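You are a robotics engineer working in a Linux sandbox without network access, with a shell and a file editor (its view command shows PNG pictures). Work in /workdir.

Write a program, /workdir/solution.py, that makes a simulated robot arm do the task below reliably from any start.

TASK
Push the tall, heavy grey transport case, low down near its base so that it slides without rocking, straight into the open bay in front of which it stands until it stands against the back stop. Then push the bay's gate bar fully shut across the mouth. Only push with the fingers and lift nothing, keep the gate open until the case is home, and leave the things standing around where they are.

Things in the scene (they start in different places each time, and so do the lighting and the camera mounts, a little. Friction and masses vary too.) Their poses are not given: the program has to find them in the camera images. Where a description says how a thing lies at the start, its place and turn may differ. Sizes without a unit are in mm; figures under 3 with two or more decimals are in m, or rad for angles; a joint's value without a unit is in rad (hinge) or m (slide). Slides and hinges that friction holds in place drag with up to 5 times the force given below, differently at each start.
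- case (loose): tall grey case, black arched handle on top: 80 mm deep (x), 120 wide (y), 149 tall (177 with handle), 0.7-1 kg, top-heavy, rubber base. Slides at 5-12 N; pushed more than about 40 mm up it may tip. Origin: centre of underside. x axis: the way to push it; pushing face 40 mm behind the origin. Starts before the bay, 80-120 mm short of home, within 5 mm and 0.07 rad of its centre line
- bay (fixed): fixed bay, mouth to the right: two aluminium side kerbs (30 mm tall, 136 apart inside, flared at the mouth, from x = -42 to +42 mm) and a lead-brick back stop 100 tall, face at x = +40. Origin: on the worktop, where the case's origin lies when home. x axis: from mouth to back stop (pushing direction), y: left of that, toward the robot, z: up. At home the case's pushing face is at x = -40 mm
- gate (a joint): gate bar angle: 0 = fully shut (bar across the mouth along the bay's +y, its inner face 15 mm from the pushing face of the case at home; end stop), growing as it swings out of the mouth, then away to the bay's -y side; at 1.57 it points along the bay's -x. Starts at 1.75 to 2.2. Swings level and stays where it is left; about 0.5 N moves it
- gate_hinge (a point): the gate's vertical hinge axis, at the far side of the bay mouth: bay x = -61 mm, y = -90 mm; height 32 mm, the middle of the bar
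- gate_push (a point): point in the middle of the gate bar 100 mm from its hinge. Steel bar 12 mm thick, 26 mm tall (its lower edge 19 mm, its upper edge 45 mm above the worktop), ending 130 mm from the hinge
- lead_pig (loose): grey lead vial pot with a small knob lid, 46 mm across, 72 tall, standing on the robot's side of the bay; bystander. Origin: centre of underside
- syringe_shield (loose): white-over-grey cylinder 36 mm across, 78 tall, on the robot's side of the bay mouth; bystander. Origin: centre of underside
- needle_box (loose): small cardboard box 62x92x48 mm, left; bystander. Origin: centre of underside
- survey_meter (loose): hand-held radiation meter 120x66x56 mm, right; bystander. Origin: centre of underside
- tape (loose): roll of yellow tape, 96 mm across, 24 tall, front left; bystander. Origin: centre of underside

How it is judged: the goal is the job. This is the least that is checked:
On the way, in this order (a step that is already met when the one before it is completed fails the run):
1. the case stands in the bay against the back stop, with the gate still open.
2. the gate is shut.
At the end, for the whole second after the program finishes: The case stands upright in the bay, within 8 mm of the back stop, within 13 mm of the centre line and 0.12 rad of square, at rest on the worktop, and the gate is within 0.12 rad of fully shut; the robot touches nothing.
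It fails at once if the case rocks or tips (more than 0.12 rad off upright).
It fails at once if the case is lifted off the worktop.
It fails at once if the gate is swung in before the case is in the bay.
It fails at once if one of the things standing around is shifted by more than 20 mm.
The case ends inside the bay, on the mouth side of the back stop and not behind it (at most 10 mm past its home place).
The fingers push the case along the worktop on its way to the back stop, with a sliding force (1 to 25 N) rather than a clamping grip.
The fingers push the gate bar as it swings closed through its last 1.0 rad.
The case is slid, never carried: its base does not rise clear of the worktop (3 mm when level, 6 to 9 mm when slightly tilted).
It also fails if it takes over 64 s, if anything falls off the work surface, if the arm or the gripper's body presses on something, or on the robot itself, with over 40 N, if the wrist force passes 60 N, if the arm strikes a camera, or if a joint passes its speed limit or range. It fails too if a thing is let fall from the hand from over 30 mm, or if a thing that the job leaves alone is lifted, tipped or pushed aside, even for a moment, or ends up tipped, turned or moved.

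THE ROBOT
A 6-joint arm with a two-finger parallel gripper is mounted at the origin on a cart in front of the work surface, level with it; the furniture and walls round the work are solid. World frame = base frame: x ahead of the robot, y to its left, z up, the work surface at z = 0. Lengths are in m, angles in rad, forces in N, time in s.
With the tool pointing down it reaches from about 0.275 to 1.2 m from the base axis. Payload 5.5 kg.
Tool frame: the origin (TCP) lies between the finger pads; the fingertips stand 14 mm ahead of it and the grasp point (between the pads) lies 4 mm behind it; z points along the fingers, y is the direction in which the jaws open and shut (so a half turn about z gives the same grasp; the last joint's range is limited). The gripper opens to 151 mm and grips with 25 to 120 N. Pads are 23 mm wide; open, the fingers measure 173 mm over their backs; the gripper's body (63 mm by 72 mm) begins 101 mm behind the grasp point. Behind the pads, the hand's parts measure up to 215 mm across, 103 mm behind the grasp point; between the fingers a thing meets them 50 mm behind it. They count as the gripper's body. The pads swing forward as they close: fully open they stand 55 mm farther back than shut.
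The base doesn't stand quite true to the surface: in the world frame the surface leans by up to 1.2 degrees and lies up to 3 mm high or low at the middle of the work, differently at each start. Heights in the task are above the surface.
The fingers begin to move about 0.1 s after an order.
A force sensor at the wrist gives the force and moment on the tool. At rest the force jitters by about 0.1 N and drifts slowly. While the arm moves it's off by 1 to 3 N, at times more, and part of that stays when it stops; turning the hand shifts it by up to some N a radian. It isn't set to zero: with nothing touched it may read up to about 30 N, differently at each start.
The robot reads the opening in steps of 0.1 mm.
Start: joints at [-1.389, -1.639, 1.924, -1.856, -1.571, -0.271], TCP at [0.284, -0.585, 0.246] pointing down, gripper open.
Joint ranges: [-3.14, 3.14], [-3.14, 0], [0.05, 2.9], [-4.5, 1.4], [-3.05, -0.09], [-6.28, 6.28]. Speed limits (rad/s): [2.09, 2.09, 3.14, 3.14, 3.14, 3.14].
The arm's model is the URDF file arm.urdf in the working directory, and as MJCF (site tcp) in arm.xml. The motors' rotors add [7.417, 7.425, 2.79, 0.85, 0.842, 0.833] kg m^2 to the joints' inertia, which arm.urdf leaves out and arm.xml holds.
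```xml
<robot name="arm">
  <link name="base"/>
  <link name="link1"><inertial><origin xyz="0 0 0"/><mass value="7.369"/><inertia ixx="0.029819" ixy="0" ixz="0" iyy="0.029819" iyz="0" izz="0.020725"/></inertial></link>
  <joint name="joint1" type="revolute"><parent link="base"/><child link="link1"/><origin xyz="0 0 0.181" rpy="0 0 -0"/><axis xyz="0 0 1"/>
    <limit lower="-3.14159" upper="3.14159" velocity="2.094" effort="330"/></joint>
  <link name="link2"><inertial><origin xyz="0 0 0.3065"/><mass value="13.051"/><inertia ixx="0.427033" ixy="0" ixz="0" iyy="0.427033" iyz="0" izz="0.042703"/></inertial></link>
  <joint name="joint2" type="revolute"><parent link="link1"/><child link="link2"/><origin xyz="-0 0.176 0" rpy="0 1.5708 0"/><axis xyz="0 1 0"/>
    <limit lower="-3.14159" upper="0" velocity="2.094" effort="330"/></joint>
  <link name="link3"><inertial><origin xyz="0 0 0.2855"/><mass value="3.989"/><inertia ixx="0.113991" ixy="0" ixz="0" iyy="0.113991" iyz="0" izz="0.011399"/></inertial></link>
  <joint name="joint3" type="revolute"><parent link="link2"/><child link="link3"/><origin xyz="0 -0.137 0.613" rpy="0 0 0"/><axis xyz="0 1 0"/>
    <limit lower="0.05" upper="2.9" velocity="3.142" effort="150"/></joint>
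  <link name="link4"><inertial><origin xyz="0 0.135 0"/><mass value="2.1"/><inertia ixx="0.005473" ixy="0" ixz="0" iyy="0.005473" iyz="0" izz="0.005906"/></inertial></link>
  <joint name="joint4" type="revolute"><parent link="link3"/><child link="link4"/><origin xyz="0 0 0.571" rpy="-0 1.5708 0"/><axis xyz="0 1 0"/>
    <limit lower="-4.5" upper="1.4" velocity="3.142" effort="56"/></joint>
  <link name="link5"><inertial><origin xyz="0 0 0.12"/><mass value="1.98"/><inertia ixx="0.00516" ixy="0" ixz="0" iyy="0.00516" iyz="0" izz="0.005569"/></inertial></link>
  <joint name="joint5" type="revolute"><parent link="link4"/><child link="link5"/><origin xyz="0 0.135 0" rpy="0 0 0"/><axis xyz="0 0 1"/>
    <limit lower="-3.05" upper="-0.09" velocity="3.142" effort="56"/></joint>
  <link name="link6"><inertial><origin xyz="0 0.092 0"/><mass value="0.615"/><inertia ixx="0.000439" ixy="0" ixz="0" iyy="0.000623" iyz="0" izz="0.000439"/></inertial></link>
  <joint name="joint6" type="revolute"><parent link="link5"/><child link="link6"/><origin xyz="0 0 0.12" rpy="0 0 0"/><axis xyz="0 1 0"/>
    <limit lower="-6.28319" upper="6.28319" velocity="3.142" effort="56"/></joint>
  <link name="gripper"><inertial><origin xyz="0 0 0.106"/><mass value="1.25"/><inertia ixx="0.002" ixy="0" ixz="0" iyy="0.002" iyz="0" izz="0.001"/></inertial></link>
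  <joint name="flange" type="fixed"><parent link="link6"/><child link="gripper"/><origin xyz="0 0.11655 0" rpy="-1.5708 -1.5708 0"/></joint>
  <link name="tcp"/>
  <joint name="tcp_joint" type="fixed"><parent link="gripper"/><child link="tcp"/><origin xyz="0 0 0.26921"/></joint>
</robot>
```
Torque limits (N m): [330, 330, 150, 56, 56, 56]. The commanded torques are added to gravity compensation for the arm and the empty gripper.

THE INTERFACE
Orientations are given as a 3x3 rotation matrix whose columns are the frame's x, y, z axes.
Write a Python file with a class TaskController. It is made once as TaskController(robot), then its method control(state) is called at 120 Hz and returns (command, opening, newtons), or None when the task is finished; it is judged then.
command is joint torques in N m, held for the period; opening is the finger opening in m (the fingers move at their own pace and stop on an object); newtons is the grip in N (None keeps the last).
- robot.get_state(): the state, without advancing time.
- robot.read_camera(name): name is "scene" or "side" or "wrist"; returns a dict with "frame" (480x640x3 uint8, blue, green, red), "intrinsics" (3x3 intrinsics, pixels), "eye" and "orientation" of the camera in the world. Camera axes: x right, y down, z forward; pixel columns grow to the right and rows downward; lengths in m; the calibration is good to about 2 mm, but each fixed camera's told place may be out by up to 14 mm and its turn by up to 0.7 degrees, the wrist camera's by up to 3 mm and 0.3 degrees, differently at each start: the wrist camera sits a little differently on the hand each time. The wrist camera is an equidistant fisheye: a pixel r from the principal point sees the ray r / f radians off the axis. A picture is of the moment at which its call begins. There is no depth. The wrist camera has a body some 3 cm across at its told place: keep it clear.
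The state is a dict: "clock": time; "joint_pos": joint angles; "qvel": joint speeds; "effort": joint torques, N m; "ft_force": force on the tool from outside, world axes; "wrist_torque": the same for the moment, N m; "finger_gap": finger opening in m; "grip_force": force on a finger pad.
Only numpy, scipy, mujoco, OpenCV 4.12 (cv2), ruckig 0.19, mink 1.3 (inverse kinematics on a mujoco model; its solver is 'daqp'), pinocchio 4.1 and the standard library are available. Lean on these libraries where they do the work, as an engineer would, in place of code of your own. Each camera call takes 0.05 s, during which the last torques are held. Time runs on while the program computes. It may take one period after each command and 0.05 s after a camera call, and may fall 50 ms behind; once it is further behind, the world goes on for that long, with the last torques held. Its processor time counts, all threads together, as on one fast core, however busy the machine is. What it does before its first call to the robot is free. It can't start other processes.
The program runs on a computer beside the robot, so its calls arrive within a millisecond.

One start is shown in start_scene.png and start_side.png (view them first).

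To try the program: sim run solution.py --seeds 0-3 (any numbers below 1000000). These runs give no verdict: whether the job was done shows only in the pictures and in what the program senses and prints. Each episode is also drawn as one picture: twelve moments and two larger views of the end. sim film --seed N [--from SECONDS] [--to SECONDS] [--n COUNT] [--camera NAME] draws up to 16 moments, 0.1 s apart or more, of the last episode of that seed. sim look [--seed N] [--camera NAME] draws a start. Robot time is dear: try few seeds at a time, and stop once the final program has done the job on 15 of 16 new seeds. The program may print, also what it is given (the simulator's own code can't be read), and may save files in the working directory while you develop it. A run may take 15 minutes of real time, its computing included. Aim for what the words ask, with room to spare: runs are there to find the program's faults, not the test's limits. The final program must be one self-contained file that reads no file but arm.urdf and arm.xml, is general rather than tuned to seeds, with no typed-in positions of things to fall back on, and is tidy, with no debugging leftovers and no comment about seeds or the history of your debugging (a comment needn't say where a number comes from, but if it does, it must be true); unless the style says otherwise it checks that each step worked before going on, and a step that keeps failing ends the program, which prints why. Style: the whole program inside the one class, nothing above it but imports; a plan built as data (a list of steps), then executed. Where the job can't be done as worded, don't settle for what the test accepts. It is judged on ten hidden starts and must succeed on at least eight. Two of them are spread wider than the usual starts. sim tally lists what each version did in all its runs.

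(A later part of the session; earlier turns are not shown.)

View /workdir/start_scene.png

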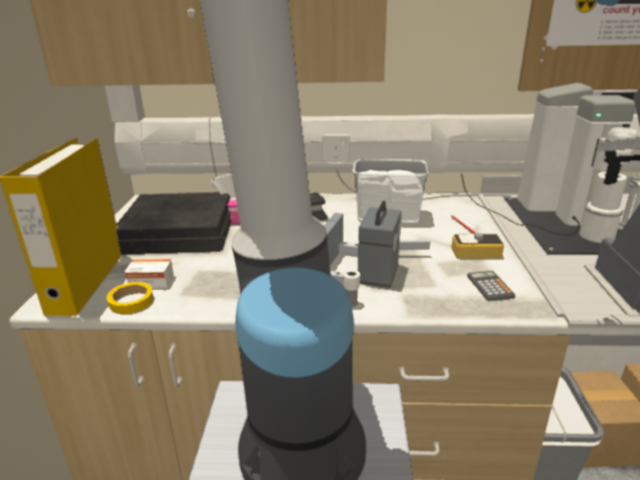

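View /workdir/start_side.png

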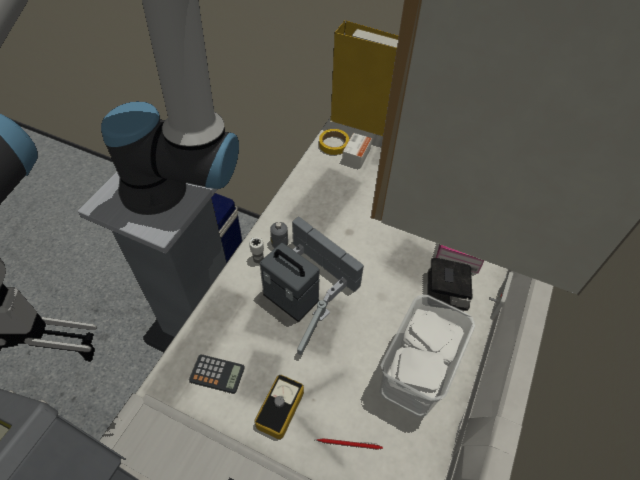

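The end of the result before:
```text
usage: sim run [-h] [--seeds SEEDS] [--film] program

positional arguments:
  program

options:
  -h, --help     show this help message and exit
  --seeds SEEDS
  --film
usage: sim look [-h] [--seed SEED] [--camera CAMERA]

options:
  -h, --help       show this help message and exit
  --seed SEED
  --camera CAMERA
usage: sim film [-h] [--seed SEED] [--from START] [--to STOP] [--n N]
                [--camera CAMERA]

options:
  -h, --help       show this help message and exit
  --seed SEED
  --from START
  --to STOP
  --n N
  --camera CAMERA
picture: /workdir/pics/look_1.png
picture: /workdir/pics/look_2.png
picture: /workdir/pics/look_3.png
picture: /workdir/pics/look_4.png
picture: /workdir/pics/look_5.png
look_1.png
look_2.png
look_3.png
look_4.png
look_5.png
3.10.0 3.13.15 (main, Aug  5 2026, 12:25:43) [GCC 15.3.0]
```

```bash
cd /workdir; python -c "
import cv2,numpy as np
im=[cv2.imread(f'pics/look_{i}.png') for i in range(1,6)]
print([i.shape for i in im])
cv2.imwrite('m.png',np.vstack([np.hstack(im[:2]),np.hstack(im[2:4])]))"
```

View /workdir/m.png

View /workdir/pics/look_5.png

```text
[(480, 640, 3), (480, 640, 3), (480, 640, 3), (480, 640, 3), (480, 640, 3)]
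```

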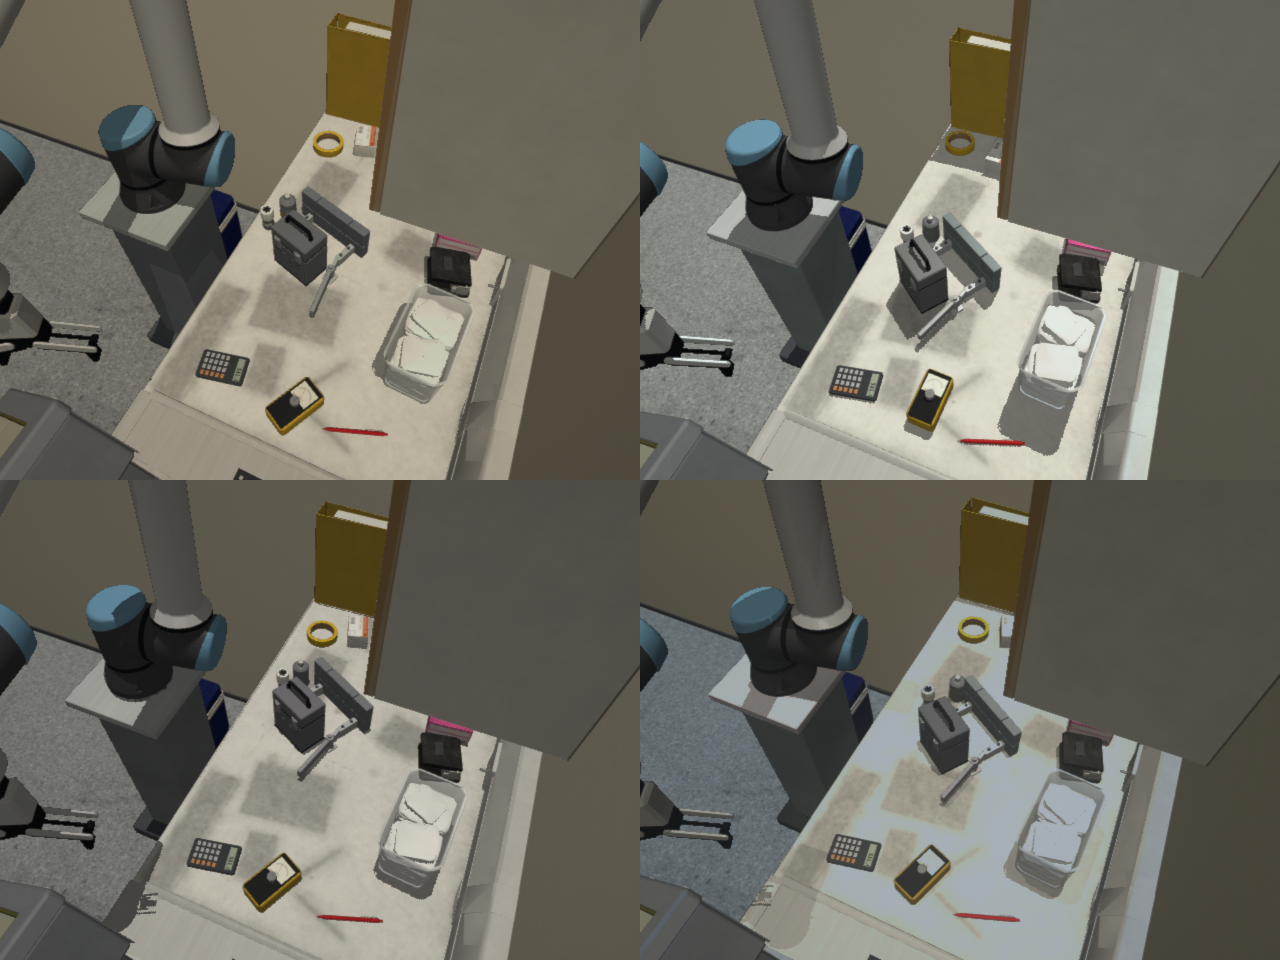

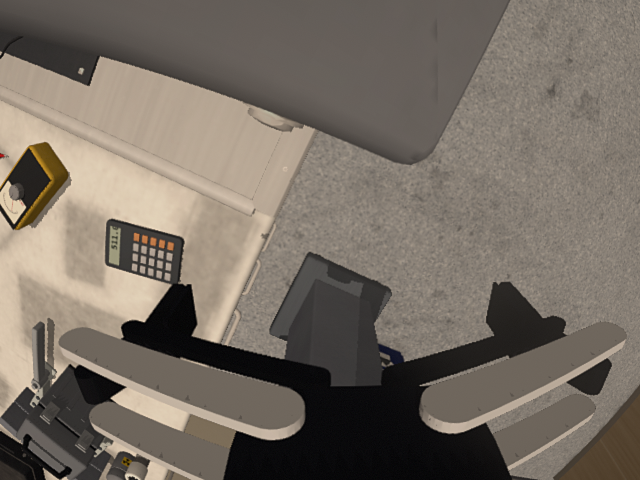

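```bash
cd /workdir; mkdir -p d; cat > p0.py <<'E'
import numpy as np, pickle, mujoco, os, time
class TaskController:
    def __init__(s, robot):
        s.r=robot
        st=robot.get_state(); print(st)
        out={n:robot.read_camera(n) for n in ('scene','side','wrist')}
        out['st']=st
        pickle.dump(out,open('d/p0_%d.pkl'%len(os.listdir('d')),'wb'))
        m=mujoco.MjModel.from_xml_path('arm.xml');d=mujoco.MjData(m);d.qpos[:]=st['joint_pos'];mujoco.mj_forward(m,d)
        R=d.site_xmat[0].reshape(3,3);p=d.site_xpos[0]
        np.set_printoptions(precision=4,suppress=True)
        print(p,R)
        for n in ('scene','side','wrist'): print(n,{k:v for k,v in out[n].items() if k!='frame'})
        print(R.T@(out['wrist']['eye']-p), R.T@out['wrist']['orientation'])
    def control(s,st): return None
E
sim run p0.py --seeds 1; ls d pics
```

```text
seed 1: ran (1.45 s)
  peaks (forces smoothed over 0.04 s; joint_speed as a share of its limit): {'wrist_N': 0.5, 'joint_speed': 0.0}
  printed:
    {'clock': 0.0, 'joint_pos': array([-1.3890054 , -1.6383323 ,  1.92515591, -1.85599235, -1.57080303,
           -0.27099921]), 'qvel': array([-2.56765238e-04,  2.67426273e-04, -1.17835677e-03, -6.66915852e-05,
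            1.47424593e-03,  1.13769610e-03]), 'effort': array([ 6.38975752e-01, -4.03112740e+01, -4.71870438e+01, -4.54251214e+00,
            6.89446737e-02,  1.66400168e-02]), 'ft_force': array([ 1.03128624, -6.62880889, -2.99983786]), 'wrist_torque': array([0.02034007, 0.00614381, 0.00109641]), 'grip_force': 0.0, 'finger_gap': 0.150818}
    [ 0.2842 -0.5839  0.2451] [[ 0.4375 -0.8992 -0.0003]
     [-0.8992 -0.4375  0.0016]
     [-0.0016 -0.0004 -1.    ]]
    scene {'intrinsics': array([[498.0737,   0.    , 316.2351],
           [  0.    , 498.0737, 241.7663],
           [  0.    ,   0.    ,   1.    ]]), 'eye': array([-0.4853, -0.0564,  0.6042]), 'orientation': array([[ 0.0717, -0.4684,  0.8806],
           [-0.9974, -0.0263,  0.0672],
           [-0.0083, -0.8831, -0.4691]])}
    side {'intrinsics': array([[504.1266,   0.    , 315.6059],
           [  0.    , 504.1266, 241.4838],
           [  0.    ,   0.    ,   1.    ]]), 'eye': array([ 0.8772, -0.7197,  1.1117]), 'orientation': array([[ 0.9155,  0.3103, -0.256 ],
           [ 0.4014, -0.7468,  0.5302],
           [-0.0267, -0.5882, -0.8083]])}
    wrist {'intrinsics': array([[394.635 ,   0.    , 322.0981],
           [  0.    , 394.635 , 240.9705],
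           [  0.    ,   0.    ,   1.    ]]), 'eye': array([ 0.3367, -0.6632,  0.4547]), 'orientation': array([[-0.8994, -0.4097, -0.1527],
           [-0.4372,  0.8426,  0.3145],
           [-0.0002,  0.3496, -0.9369]])}
    [ 0.0939 -0.0126 -0.2097] [[-0.0003 -0.9374 -0.3481]
     [ 1.     -0.0004  0.0001]
     [-0.0003 -0.3481  0.9374]]
1 run
d:
p0_0.pkl

pics:
look_1.png
look_2.png
look_3.png
look_4.png
look_5.png
```

```bash
cd /workdir; cat > u.py <<'E'
import numpy as np,cv2,pickle
np.set_printoptions(precision=4,suppress=True,linewidth=160)
def proj(c,P,fish):
    q=(np.asarray(P,float)-c['eye'])@c['orientation'];K=c['intrinsics']
    if fish:
        r=np.hypot(q[...,0],q[...,1]);s=np.arctan2(r,q[...,2])/np.maximum(r,1e-9)
    else: s=1/q[...,2]
    return q[...,:2]*s[...,None]*K[0,0]+K[:2,2]
def ray(c,uv,fish):
    K=c['intrinsics'];a=(np.array(uv,float)-K[:2,2])/K[0,0]
    if fish:
        r=np.linalg.norm(a);d=np.r_[a/r*np.sin(r),np.cos(r)]
    else: d=np.r_[a,1]
    d=c['orientation']@d;return d/np.linalg.norm(d)
def onz(c,uv,z,fish=False):
    d=ray(c,uv,fish);return c['eye']+d*(z-c['eye'][2])/d[2]
def tri(L):
    A=np.zeros((3,3));b=np.zeros(3)
    for c,uv,f in L:
        d=ray(c,uv,f);M=np.eye(3)-np.outer(d,d);A+=M;b+=M@c['eye']
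    return np.linalg.solve(A,b)
def ortho(c,z,fish,x0=.2,x1=1.1,y0=-.6,y1=.5,res=.001):
    X,Y=np.meshgrid(np.arange(x1,x0,-res),np.arange(y1,y0,-res),indexing='ij')
    uv=proj(c,np.stack([X,Y,X*0+z],-1),fish).astype(np.float32)
    return cv2.remap(c['frame'],uv[...,0],uv[...,1],cv2.INTER_CUBIC)
E
python -c "
from u import *
D=pickle.load(open('d/p0_0.pkl','rb'))
o=ortho(D['side'],0,False)
for x in np.arange(.2,1.1,.1): cv2.putText(o,'%.1f'%x,(0,int((1.1-x)*1000)),0,.5,(0,0,255));cv2.line(o,(0,int((1.1-x)*1000)),(1100,int((1.1-x)*1000)),(0,0,255))
for y in np.arange(-.6,.5,.1): cv2.putText(o,'%.1f'%y,(int((.5-y)*1000),15),0,.5,(0,0,255));cv2.line(o,(int((.5-y)*1000),0),(int((.5-y)*1000),900),(0,0,255))
cv2.imwrite('m.png',o)
cv2.imwrite('m2.png',np.hstack([cv2.resize(D[n]['frame'],None,fx=1.5,fy=1.5) for n in ('scene','side')]))
"
```

View /workdir/m.png

View /workdir/m2.png

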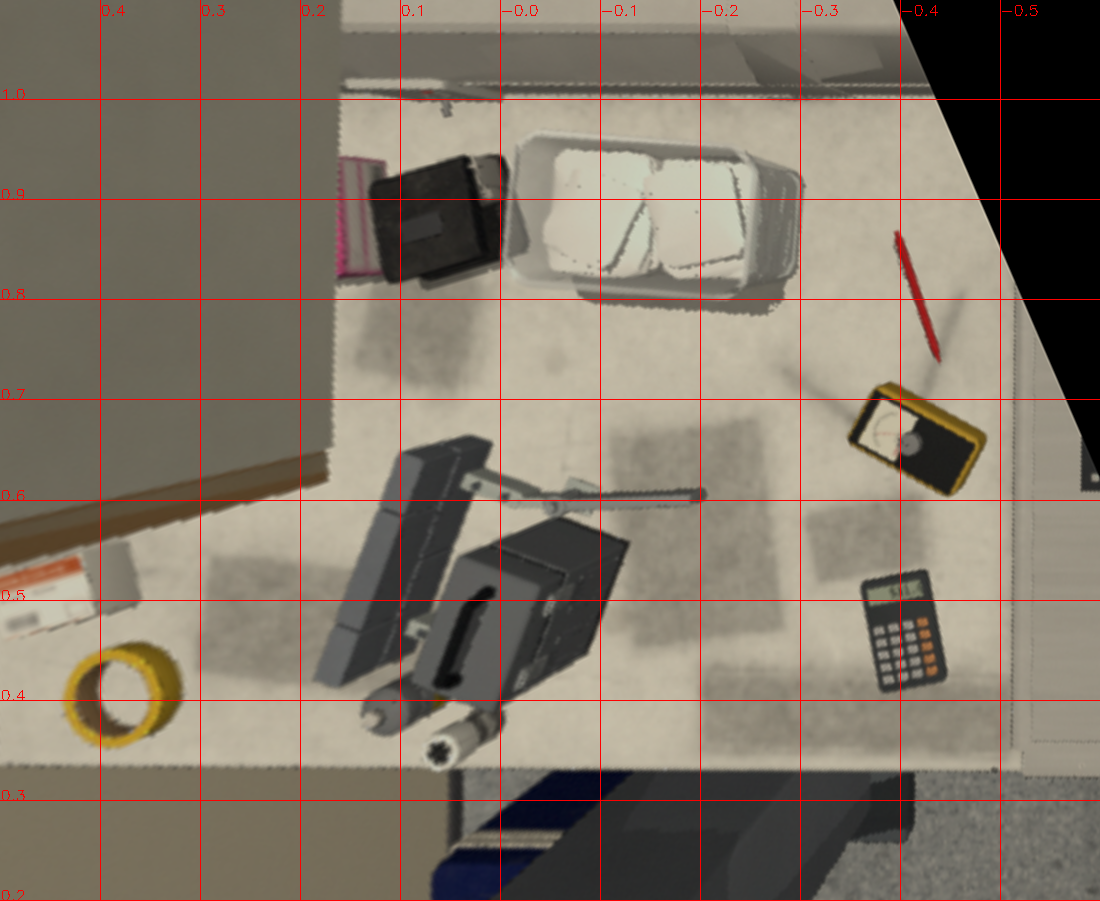

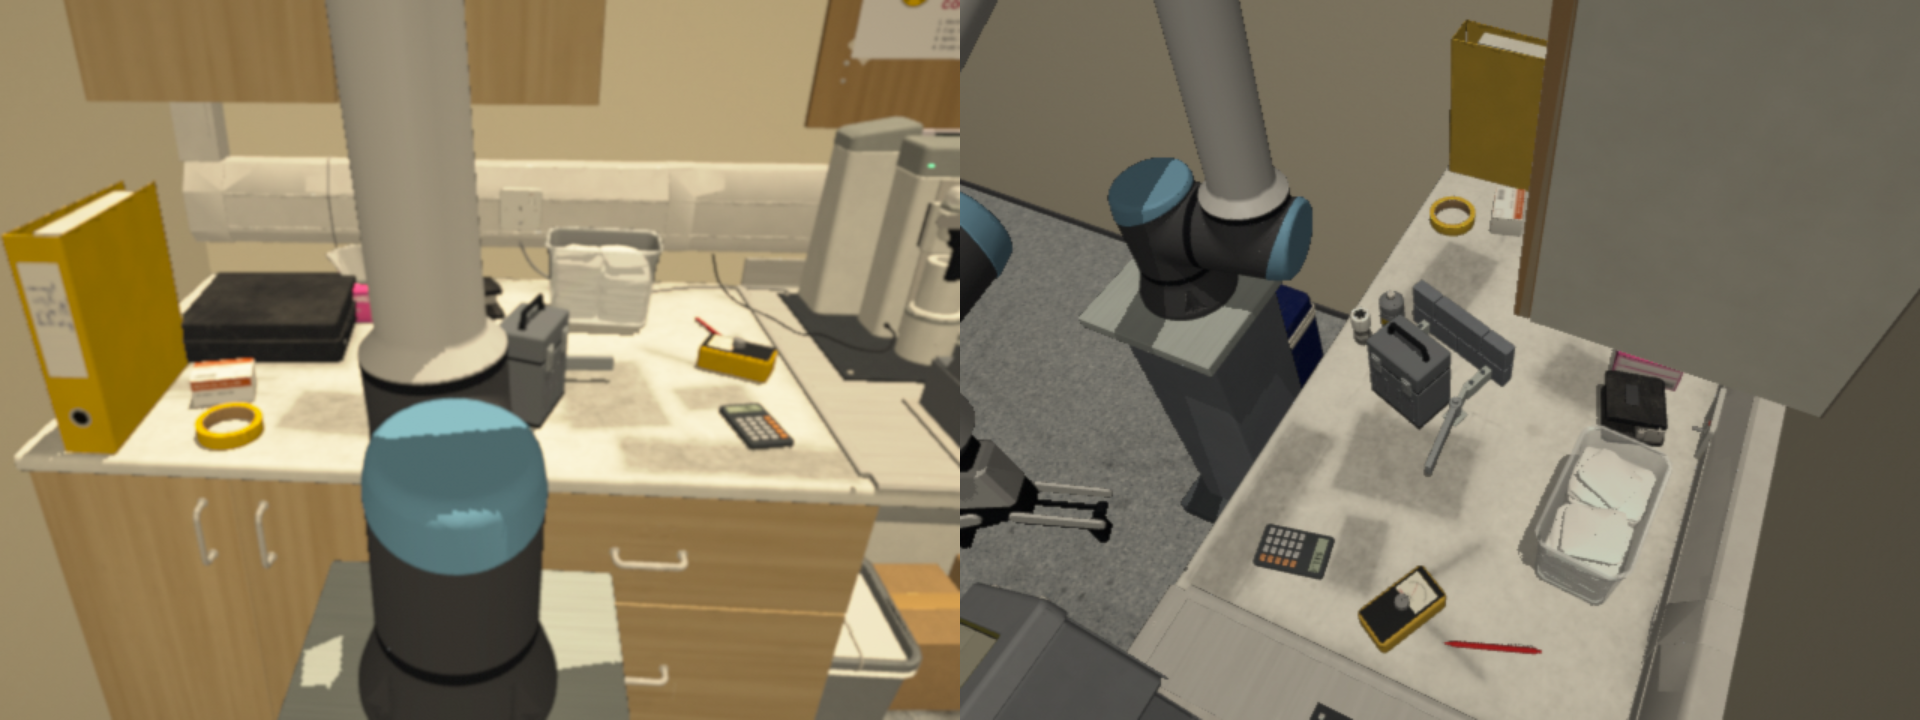

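```bash
cd /workdir; python -c "
from u import *
D=pickle.load(open('d/p0_0.pkl','rb'))
S,C,W=D['side'],D['scene'],D['wrist']
P=tri([(C,(399,69),0),(S,(372,210),0)]);print(P,proj(C,P,0),proj(S,P,0))
print(onz(S,(574,277),P[2]),onz(C,(57,66),P[2]))
for z in (.1,.2,.25): print(z,onz(W,(420,160),z,1),onz(S,(134,453),z),onz(S,(50,390),z))
print(tri([(W,(420,160),1),(S,(134,453),0)]))
import mujoco
m=mujoco.MjModel.from_xml_path('arm.xml');d=mujoco.MjData(m);d.qpos[:]=D['st']['joint_pos'];mujoco.mj_forward(m,d);print(d.xpos)
"
```

```text
[ 0.7218 -0.1596  0.4157] [399.3682  69.3141] [372.2841 209.4442]
[ 1.0667 -0.1688  0.4157] [0.7564 0.6769 0.4157]
0.1 [ 0.2326 -0.6551  0.1   ] [ 0.4363 -0.6497  0.1   ] [ 0.2007 -0.6164  0.1   ]
0.2 [ 0.262  -0.6574  0.2   ] [ 0.4798 -0.6567  0.2   ] [ 0.2675 -0.6266  0.2   ]
0.25 [ 0.2767 -0.6585  0.25  ] [ 0.5016 -0.6601  0.25  ] [ 0.301  -0.6317  0.25  ]
[-0.1291 -0.594  -1.1708]
[[ 0.      0.      0.    ]
 [ 0.      0.      0.181 ]
 [ 0.1731  0.0318  0.181 ]
 [ 0.0309  0.0477  0.7926]
 [ 0.1299 -0.4909  0.6311]
 [ 0.2627 -0.4665  0.6311]
 [ 0.2844 -0.5845  0.6309]
 [ 0.2843 -0.5843  0.5143]]
```

```bash
cd /workdir; cat > base.py <<'E'
import numpy as np, pickle, mujoco, os, time, mink, ruckig
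from scipy.spatial.transform import Rotation, Slerp
class TaskController:
    DT=1/120
    def __init__(self, robot):
        self.robot=robot
        self.model=mujoco.MjModel.from_xml_path('arm.xml');self.data=mujoco.MjData(self.model)
        self.ik=mink.Configuration(self.model)
        self.task=mink.FrameTask('tcp','site',1.0,0.3)
        self.state=robot.get_state()
        self.q=self.state['joint_pos'].copy();self.qd=np.zeros(6);self.qdd=np.zeros(6);self.I=np.zeros(6)
        self.ik.update(self.q);T=self.ik.get_transform_frame_to_world('tcp','site')
        self.p=T.translation().copy();self.R=Rotation.from_matrix(T.rotation().as_matrix())
        self.opening=.151;self.log=[];self.views=[]
        self.gen=self.run()
    def control(self,st):
        self.state=st
        try: next(self.gen)
        except StopIteration: return None
        d=self.data;d.qpos[:]=st['joint_pos'];d.qvel[:]=0;mujoco.mj_forward(self.model,d);g=d.qfrc_bias.copy()
        e=self.q-st['joint_pos'];w=28
        self.I=np.clip(self.I+e*self.DT*w**2*4,-3,3)
        d.qvel[:]=self.qd;d.qacc[:]=self.qdd+w*w*e+1.7*w*(self.qd-st['qvel'])+self.I
        mujoco.mj_inverse(self.model,d);tau=d.qfrc_inverse-g
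        self.log.append(np.r_[st['clock'],self.q,st['joint_pos'],st['qvel'],tau,st['ft_force'],self.p,d.site_xpos[0],st['finger_gap']])
        return tau,self.opening,40
    def track(self,p,R):
        self.p,self.R=p,R
        self.task.set_target(mink.SE3.from_rotation_and_translation(mink.SO3.from_matrix(R.as_matrix()),p))
        for _ in range(2): self.ik.integrate_inplace(mink.solve_ik(self.ik,[self.task],1.0,'daqp',1e-9),1.0)
        q=self.ik.q;qd=(q-self.q)/self.DT;self.qdd=(qd-self.qd)/self.DT;self.q,self.qd=q,qd
    def move(self,p,R,v=.3):
        p0=self.p;p=np.array(p);sl=Slerp([0,1],Rotation.concatenate([self.R,R]))
        L=max(np.linalg.norm(p-p0),.3*(R*self.R.inv()).magnitude(),1e-3)
        i=ruckig.InputParameter(1);i.target_position=[L];i.max_velocity=[v];i.max_acceleration=[.8];i.max_jerk=[5];tr=ruckig.Trajectory(1);ruckig.Ruckig(1).calculate(i,tr)
        for t in np.arange(0,tr.duration+self.DT,self.DT):
            s=np.clip(tr.at_time(t)[0][0]/L,0,1);self.track(p0+s*(p-p0),sl(s));yield
        self.qd=np.zeros(6);self.qdd=np.zeros(6)
    def wait(self,T):
        for _ in range(int(T/self.DT)): yield
    def snap(self,names=('wrist',)):
        yield from self.wait(.3)
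        for n in names:
            c=self.robot.read_camera(n);c['name']=n;c['q']=self.state['joint_pos'];c['gap']=self.state['finger_gap'];self.views.append(c)
            yield from self.wait(.05)
    def tool(self,yaw,lx=0,ly=0):
        # pointing down, camera behind, leaning
        return Rotation.from_euler('z',yaw)*Rotation.from_rotvec([-ly,lx,0])*Rotation.from_matrix([[-1,0,0],[0,1,0],[0,0,-1]])
    def save(self,tag):
        n=len([f for f in os.listdir('d') if f.startswith(tag)])
        pickle.dump(dict(views=self.views,log=np.array(self.log)),open(f'd/{tag}_{n}_{os.getpid()}.pkl','wb'))
E
cat base.py > p1.py; cat >> p1.py <<'E'
    def run(self):
        yield from self.snap(('side','scene'))
        Y=np.pi/2
        yield from self.move([.36,-.42,.28],self.tool(Y))
        yield from self.move([.5,-.15,.22],self.tool(Y,-.25));yield from self.snap()
        yield from self.move([.58,-.05,.22],self.tool(Y,0,.15));yield from self.snap()
        yield from self.move([.47,.05,.23],self.tool(Y,.2,.15));yield from self.snap()
        yield from self.move([.5,-.2,.2],self.tool(Y,-.4,0))
        self.opening=.05
        yield from self.move([.5,-.24,.11],self.tool(Y,-.5,0));yield from self.wait(1);yield from self.snap(('wrist','side','scene'))
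        self.opening=0
        yield from self.wait(1);yield from self.snap(('wrist','side','scene'))
        self.save('p1')
E
sim run p1.py --seeds 1-2; ls d pics
```

```text
seed 1: ran (13.27 s)
  peaks (forces smoothed over 0.04 s; joint_speed as a share of its limit): {'wrist_N': 2.27, 'joint_speed': 0.57}
seed 2: ran (13.27 s)
  peaks (forces smoothed over 0.04 s; joint_speed as a share of its limit): {'wrist_N': 2.28, 'joint_speed': 0.57}
seed 1 drawn, picture: /workdir/pics/film_3_1.png
seed 2 drawn, picture: /workdir/pics/film_3_2.png
2 run
d:
p0_0.pkl
p1_0_1083.pkl
p1_1_1080.pkl

pics:
film_3_1.png
film_3_2.png
look_1.png
look_2.png
look_3.png
look_4.png
look_5.png
```

```bash
cd /workdir; python -c "
from u import *
import glob
for k,f in enumerate(sorted(glob.glob('d/p1_*'))):
  D=pickle.load(open(f,'rb'));V=D['views'];L=D['log']
  print([(v['name'],v['gap']) for v in V])
  cv2.imwrite(f'm{k}.png',np.vstack([np.hstack([V[i]['frame'] for i in r]) for r in ((2,3,4),(5,6,7),(8,9,10))]))
  print(np.abs(L[:,1:7]-L[:,7:13]).max(0),np.abs(L[:,28:31]-L[:,31:34]).max(0))
  print(np.c_[L[::40,0],L[::40,25:28],1000*(L[::40,28:31]-L[::40,31:34]),L[::40,19:25]].round(2)) if k==0 else 0
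"
```

View /workdir/m0.png

```text
[('side', 0.150818), ('scene', 0.150818), ('wrist', 0.150818), ('wrist', 0.150818), ('wrist', 0.150818), ('wrist', 0.049932), ('side', 0.049932), ('scene', 0.049932), ('wrist', 0.0), ('side', 0.0), ('scene', 0.0)]
[0.0009 0.0006 0.0003 0.0006 0.0006 0.0008] [0.0002 0.0002 0.0002]
[[  0.    -0.27  -2.52  -9.98   0.     0.     0.     0.16   0.27  -0.19  -0.03  -0.03   0.04]
 [  0.38  -0.39  -2.77  -9.77   0.1    0.08  -0.09   0.88   0.84   1.13   0.1    0.01   0.05]
 [  0.77  -0.84  -4.62 -10.64   0.07   0.11   0.03   9.58 -12.42   1.73   0.43   0.1    2.47]
 [  1.1   -0.27  -3.15  -9.75  -0.01  -0.09  -0.01   2.95   1.11   0.07   0.22  -0.05   0.78]
 [  1.43   0.3   -1.8  -10.49  -0.05  -0.09  -0.   -10.41   8.61  -0.68  -0.39  -0.16  -2.24]
 [  1.77  -0.91  -3.79 -10.09   0.07   0.17  -0.     6.4   -3.02   1.     0.39   0.29   0.55]
 [  2.1   -0.55  -3.45 -10.37   0.04  -0.    -0.01   7.15   0.53   0.66   0.16   0.39   0.71]
 [  2.43  -1.15  -2.91  -9.81   0.02  -0.02  -0.     1.93   3.29   0.38  -0.12   0.21   0.21]
 [  2.77  -0.16  -1.43 -11.27  -0.03  -0.08   0.01  -3.26   0.78  -0.46  -0.33  -0.1   -0.22]
 [  3.1    0.16  -1.93 -10.66  -0.07  -0.06   0.01  -7.45  -2.69  -1.25  -0.04  -0.54  -0.66]
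 [  3.43  -0.27  -3.05  -9.98  -0.     0.03  -0.02  -0.18   0.36   0.61   0.07   0.04  -0.02]
 [  3.82  -1.32  -4.62  -9.9    0.11   0.2   -0.02  20.74 -11.12   3.22  -1.9    0.09   1.93]
 [  4.15  -1.4   -2.58  -9.78  -0.03  -0.17  -0.04   3.06   7.37  -1.33  -0.12  -0.83   0.34]
 [  4.48  -0.41  -1.12  -9.64  -0.1   -0.03   0.01 -18.11   0.38  -1.27   1.54   0.65  -1.51]
 [  4.82  -0.47  -2.87  -9.81   0.01   0.04  -0.    -0.4    0.52  -0.14  -0.07   0.     0.03]
 [  5.2    0.67  -4.29 -10.59  -0.14   0.11   0.01  16.04 -17.8    4.17   0.03  -0.96   1.14]
 [  5.53  -1.28  -2.94  -9.63   0.07  -0.02  -0.01   9.46   1.09  -0.28   0.48  -0.6    0.97]
 [  5.87  -1.77  -2.44  -9.9    0.08  -0.08  -0.01 -19.06  10.36  -2.43  -0.57   0.84  -1.45]
 [  6.2   -0.19  -2.75  -9.92  -0.03   0.03   0.01   0.11   0.95   0.3    0.01  -0.05   0.1 ]
 [  6.58  -0.48  -1.7  -10.2    0.02  -0.09  -0.   -22.32  -1.13  -0.23   0.17   1.18  -1.88]
 [  6.92  -0.86  -1.63  -8.33  -0.01   0.02  -0.09 -17.93  20.03  -3.21   1.42   0.51  -1.69]
 [  7.25  -0.67  -3.23  -9.05   0.     0.07   0.01   7.23  12.66  -2.2    0.54  -0.57   0.41]
 [  7.58   0.29  -5.41  -9.82  -0.03   0.12   0.05  16.16 -22.41   4.51  -0.8   -0.26   1.34]
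 [  7.92  -0.67  -2.61  -9.92   0.02  -0.14  -0.08  -1.99   4.38   0.86  -0.13   0.01  -0.21]
 [  8.25  -0.18  -2.17  -9.64   0.04  -0.05   0.04  -3.28   9.15   0.86  -0.17   0.05  -0.29]
 [  8.58  -0.31  -4.09 -12.45  -0.01   0.06   0.13   6.99 -18.39  -2.17   0.41  -0.07   0.53]
 [  8.92  -0.47  -2.95 -10.36  -0.01  -0.01  -0.04  -0.15  -0.36   0.25   0.07  -0.04  -0.01]
 [  9.25  -0.29  -2.95 -10.2    0.     0.    -0.01  -0.08   0.29  -0.27  -0.02  -0.05   0.04]
 [  9.58  -0.38  -3.06 -10.29  -0.    -0.02   0.     0.2    0.11   0.04   0.03  -0.04  -0.  ]
 [  9.92  -0.59  -3.03 -10.26   0.    -0.     0.01   0.    -0.56  -0.55  -0.07   0.01   0.02]
 [ 10.4   -0.53  -2.99 -10.25   0.02  -0.03   0.    -0.22   1.2    0.16  -0.07   0.05   0.03]
 [ 10.73  -0.48  -2.75 -10.29  -0.01   0.01  -0.01  -0.26  -0.05   0.1    0.     0.    -0.02]
 [ 11.07  -0.46  -3.09 -10.24   0.02   0.01   0.01   0.08  -0.02   0.3    0.06   0.08  -0.04]
 [ 11.4   -0.35  -2.97 -10.24   0.    -0.    -0.     0.27  -0.9   -0.38  -0.01  -0.03  -0.05]
 [ 11.83  -0.46  -3.09 -10.26   0.1   -0.     0.05   0.71  -1.19  -0.11  -0.22   0.07  -0.16]]
[('side', 0.150818), ('scene', 0.150818), ('wrist', 0.150818), ('wrist', 0.150818), ('wrist', 0.150818), ('wrist', 0.049932), ('side', 0.049932), ('scene', 0.049932), ('wrist', 0.0), ('side', 0.0), ('scene', 0.0)]
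[0.0009 0.0006 0.0003 0.0007 0.0006 0.0009] [0.0002 0.0002 0.0002]
```

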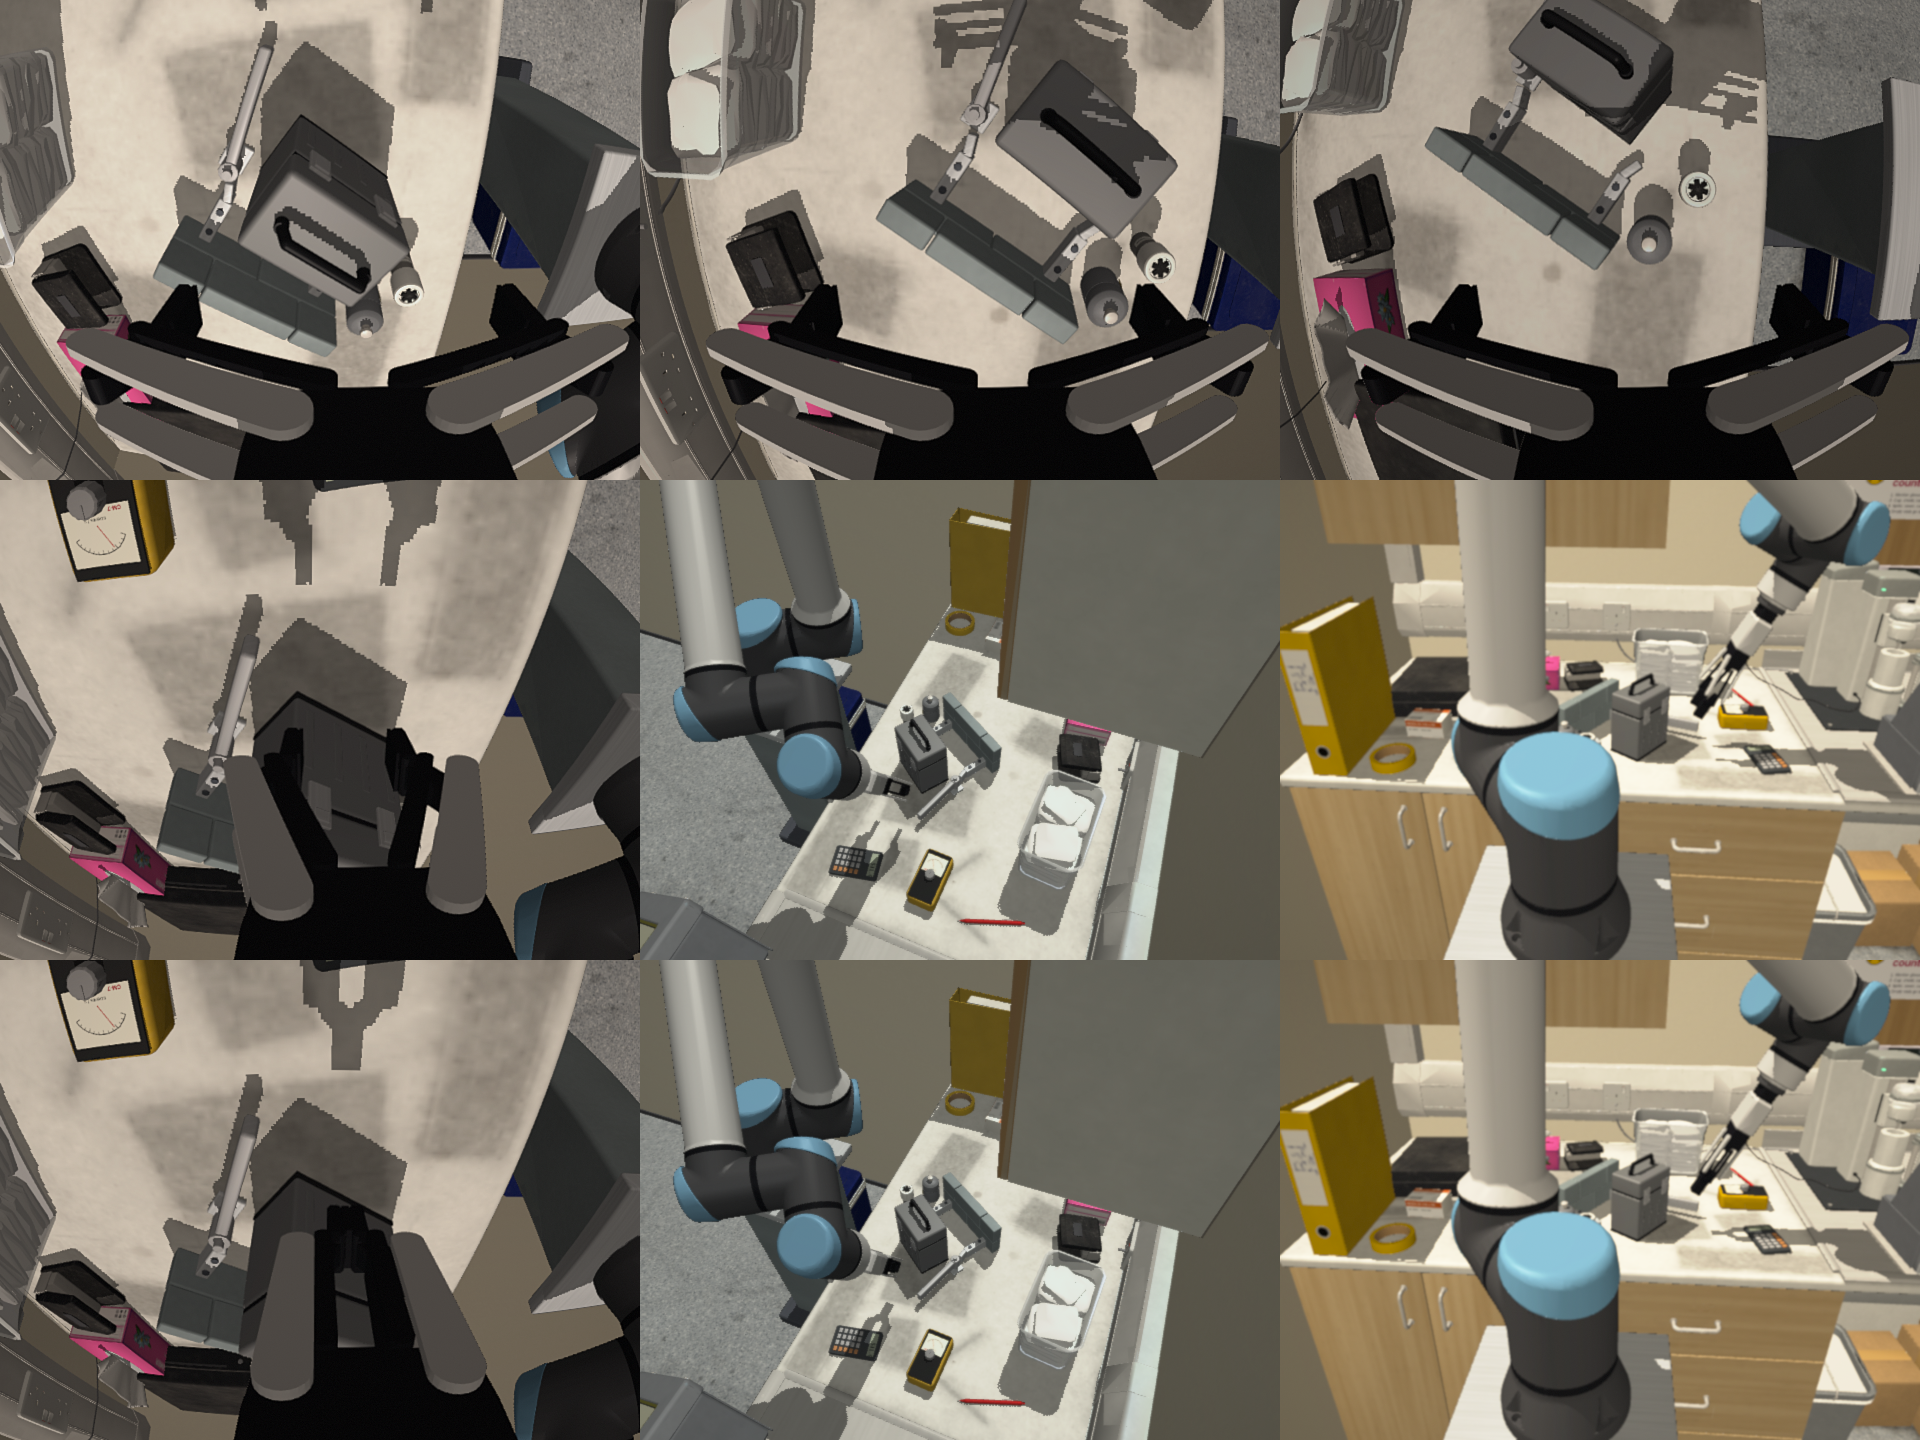

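```bash
cd /workdir; python -c "
from u import *
import glob
for k,f in enumerate(sorted(glob.glob('d/p1_*'))):
  V=pickle.load(open(f,'rb'))['views']
  cv2.imwrite(f'm{k}.png',np.hstack([cv2.resize((255*(V[i]['frame'][0:370,x:x+330]/255)**.7).astype('u1'),None,fx=3,fy=3,interpolation=cv2.INTER_CUBIC) for i,x in ((2,130),(3,220))]))
"
```

View /workdir/m0.png

View /workdir/m1.png

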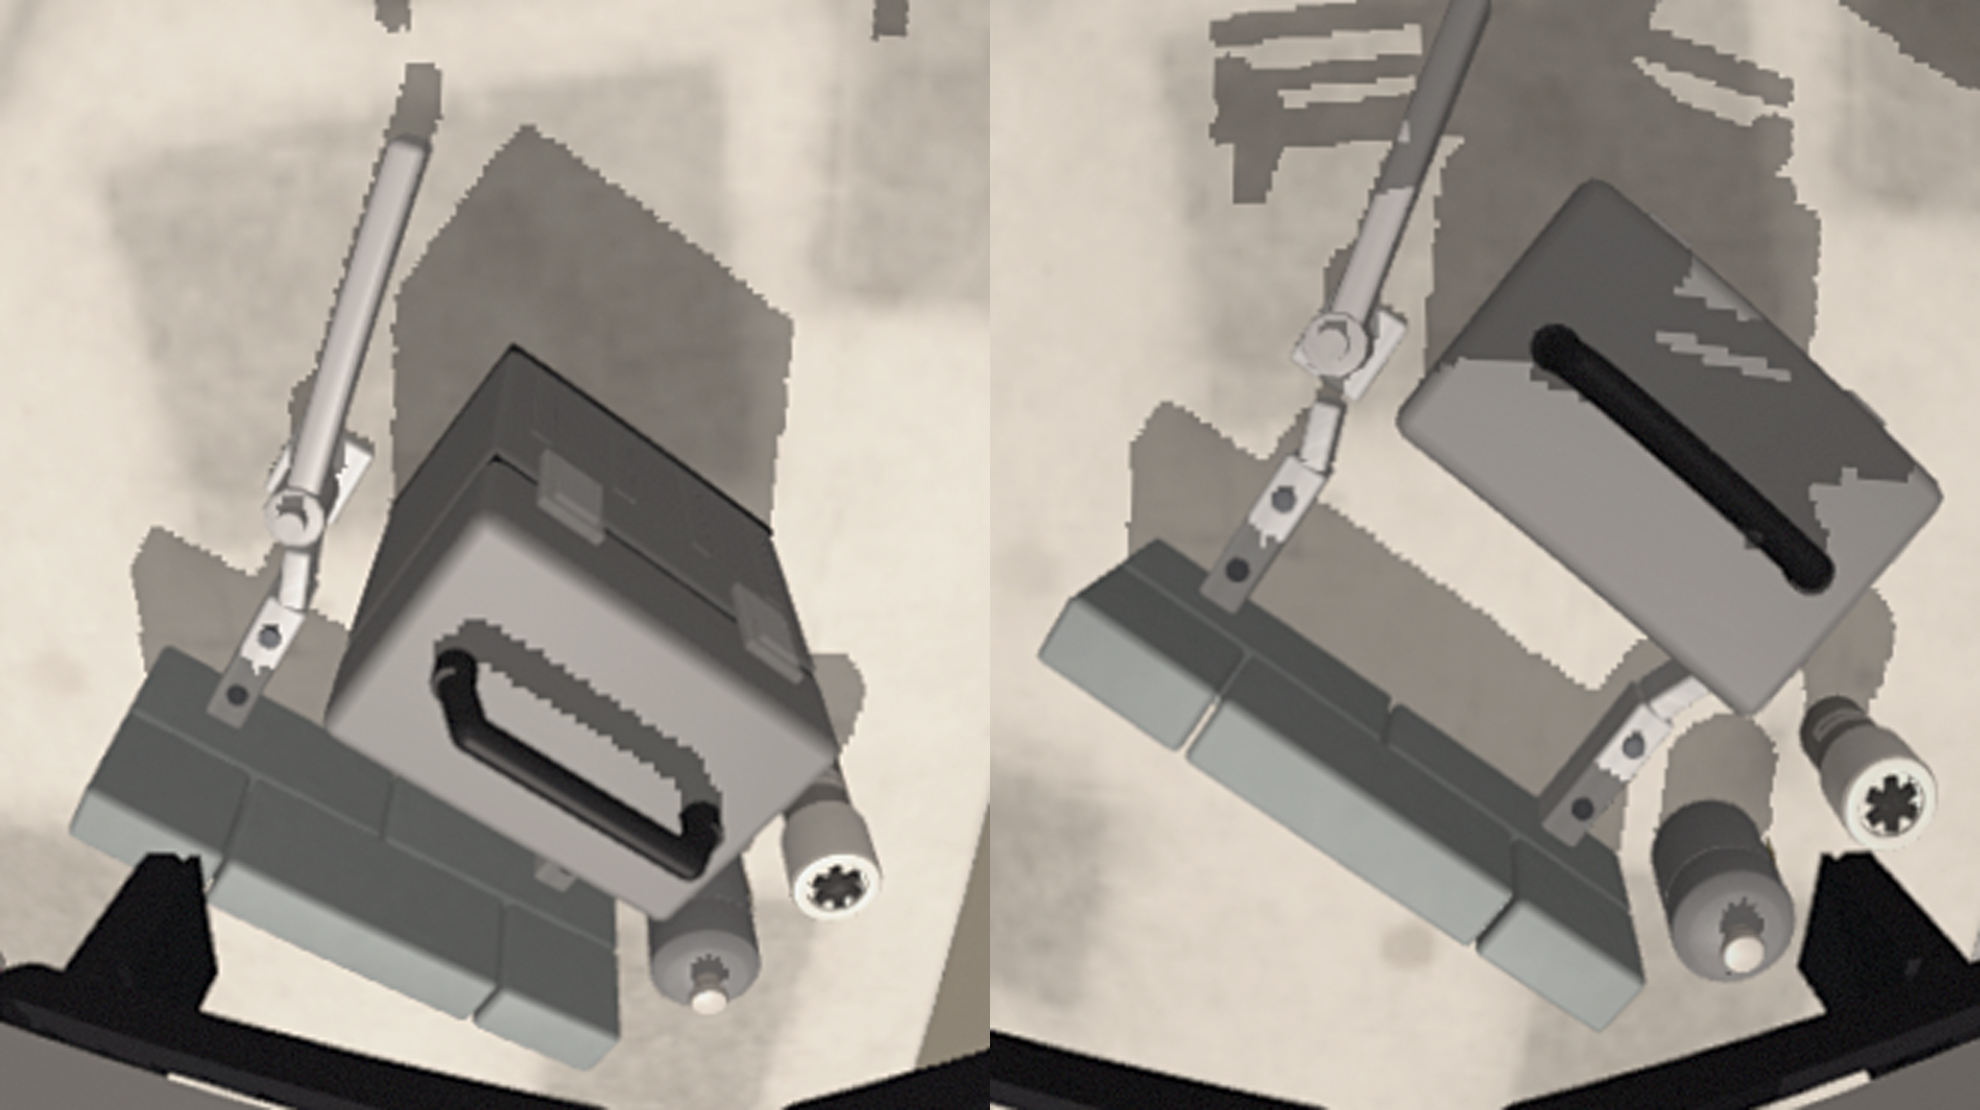

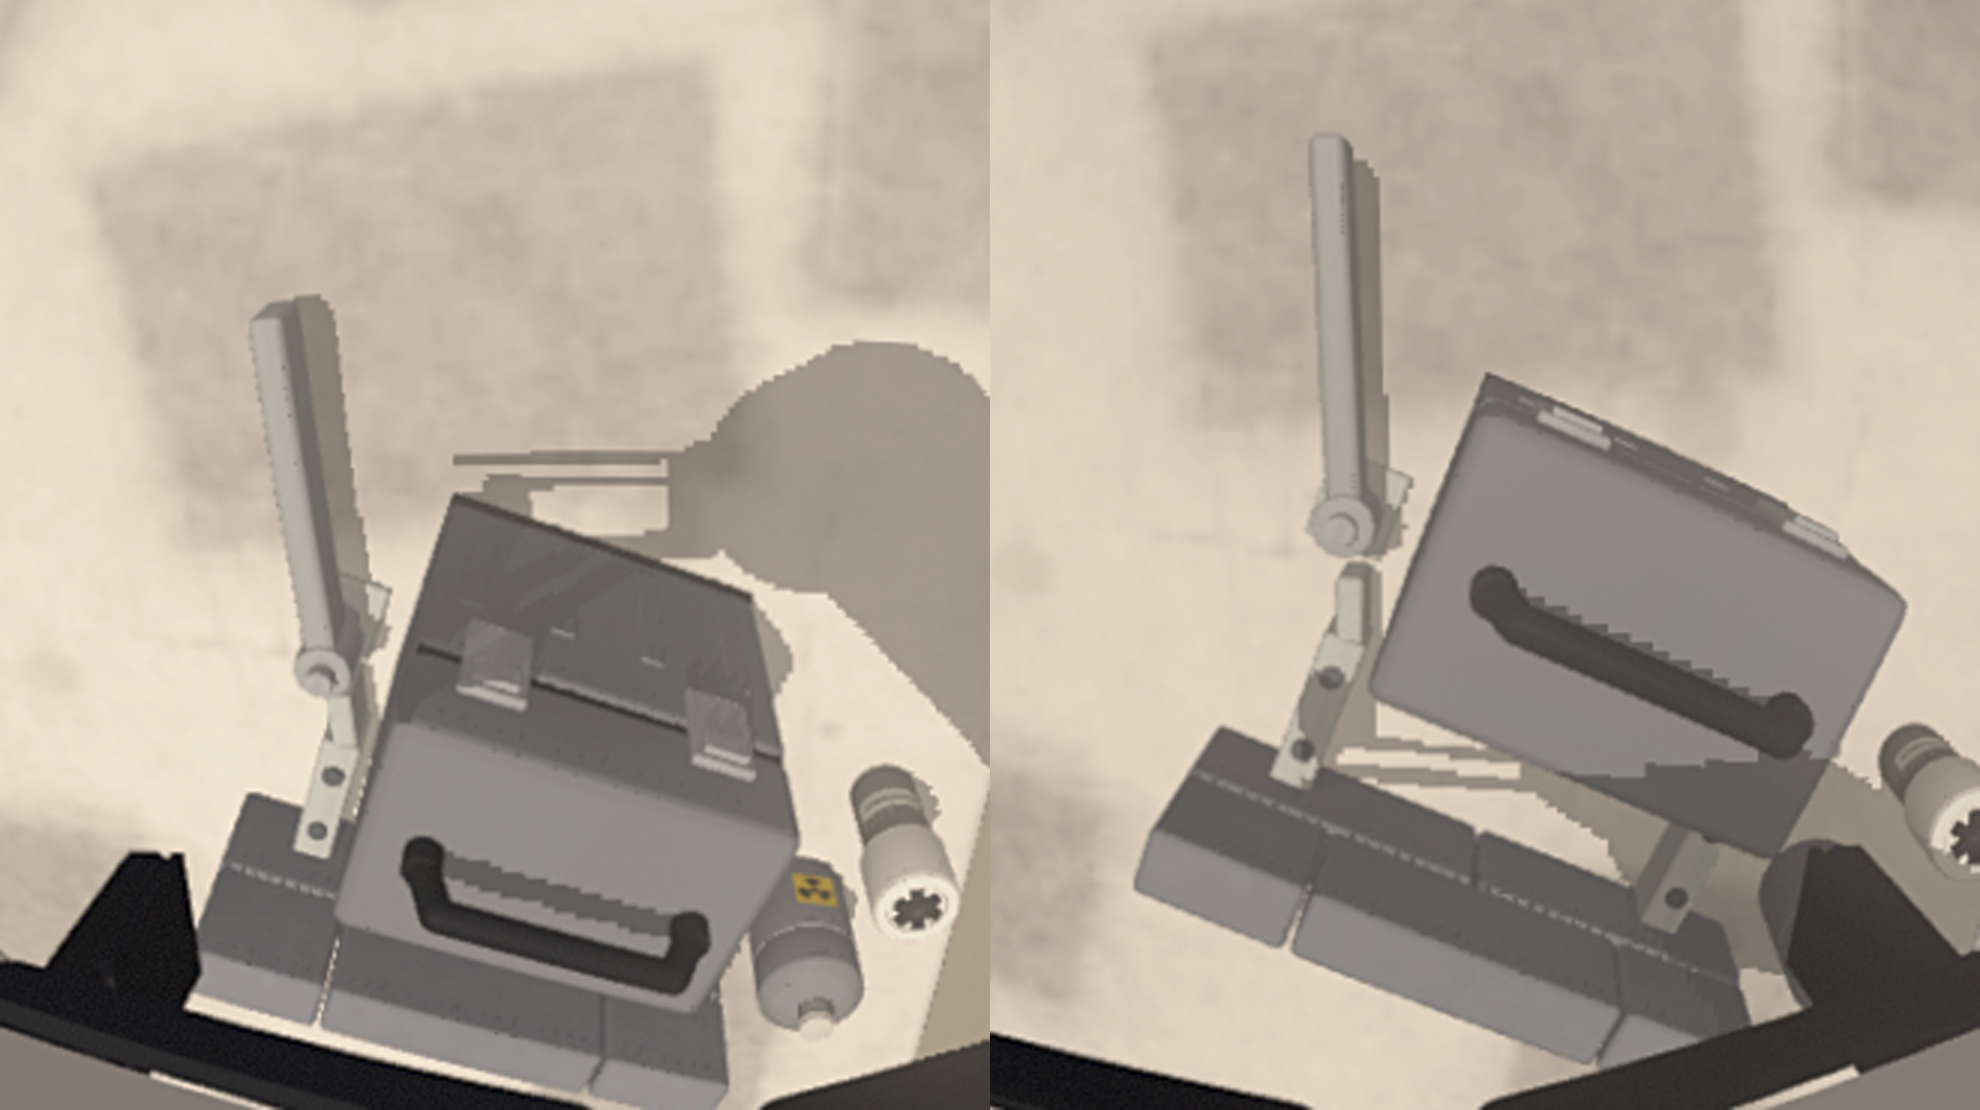

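```bash
cd /workdir; python -c "
from u import *
import glob
V=pickle.load(open(sorted(glob.glob('d/p1_*'))[0],'rb'))['views']
A=lambda X,Y:(V[2],((X-1)/3+130,(Y-1)/3),1)
B=lambda X,Y:(V[3],((X-991)/3+220,(Y-1)/3),1)
P=dict(s_bf=tri([A(70,830),B(1038,655)]),s_ff=tri([A(90,792),B(1073,600)]),s_fn=tri([A(620,1035),B(1643,985)]),s_bn=tri([A(585,1070),B(1600,1030)]),s_bot=tri([A(163,647),B(1158,540)]),
hinge=tri([A(290,522),B(1331,348)]),sc1=tri([A(237,694),B(1237,570)]),sc2=tri([A(269,636),B(1283,498)]),k1=tri([A(207,710),B(1201,592)]),k2=tri([A(238,728),B(1235,612)]),c1=tri([A(327,722),B(1396,420)]),c2=tri([A(663,921),B(1750,716)]),c3=tri([A(840,752),B(1945,497)]),c4=tri([A(487,515),B(1595,177)]))
for k,(X,Y,z) in dict(sc3=(1582,808,.03),sc4=(1633,747,.03),h1=(1555,347,.17),h2=(1810,572,.17),kf=(1330,400,.03),kk=(1298,458,.03),kk2=(1330,478,.03),syr=(1890,803,.078),pig=(1742,953,.072)).items(): P[k]=onz(V[3],B(X,Y)[1],z,1)
ey=P['s_fn']-P['s_ff'];ey[2]=0;ey/=np.linalg.norm(ey);ex=np.cross(ey,[0,0,1]);o=(P['s_fn']+P['s_ff'])/2-.04*ex;o[2]=0
print(o,np.arctan2(ex[1],ex[0]))
for k,p in P.items(): print(k,(1000*np.array([ex,ey,[0,0,1]])@(p-o)).round(1))
"
```

```text
[ 0.5654 -0.0275  0.    ] 0.9790143831284243
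s_bf [  62.6 -111.5   97.7]
s_ff [  40.  -110.8   98.9]
s_fn [ 40.  110.8  95. ]
s_bn [ 59.4 107.5 101.5]
s_bot [  40.9 -110.8    2.1]
hinge [-60.5 -92.5  45. ]
sc1 [ 24.1 -77.3  29.8]
sc2 [ -7.  -78.   30.9]
k1 [ 39.3 -84.1  27.8]
k2 [ 36.9 -70.   31.8]
c1 [-65.  -61.2 142.8]
c2 [-59.1  54.4 146.6]
c3 [-134.5   59.6  143.4]
c4 [-140.9  -56.9  144.5]
sc3 [22.6 75.1 30. ]
sc4 [-7.3 74.8 30. ]
h1 [-101.5  -42.9  170. ]
h2 [-97.2  33.5 170. ]
kf [-44.2 -83.7  30. ]
kk [-21.4 -81.5  30. ]
kk2 [-22.  -68.6  30. ]
syr [-56.3 142.   78. ]
pig [ 18.4 142.6  72. ]
```

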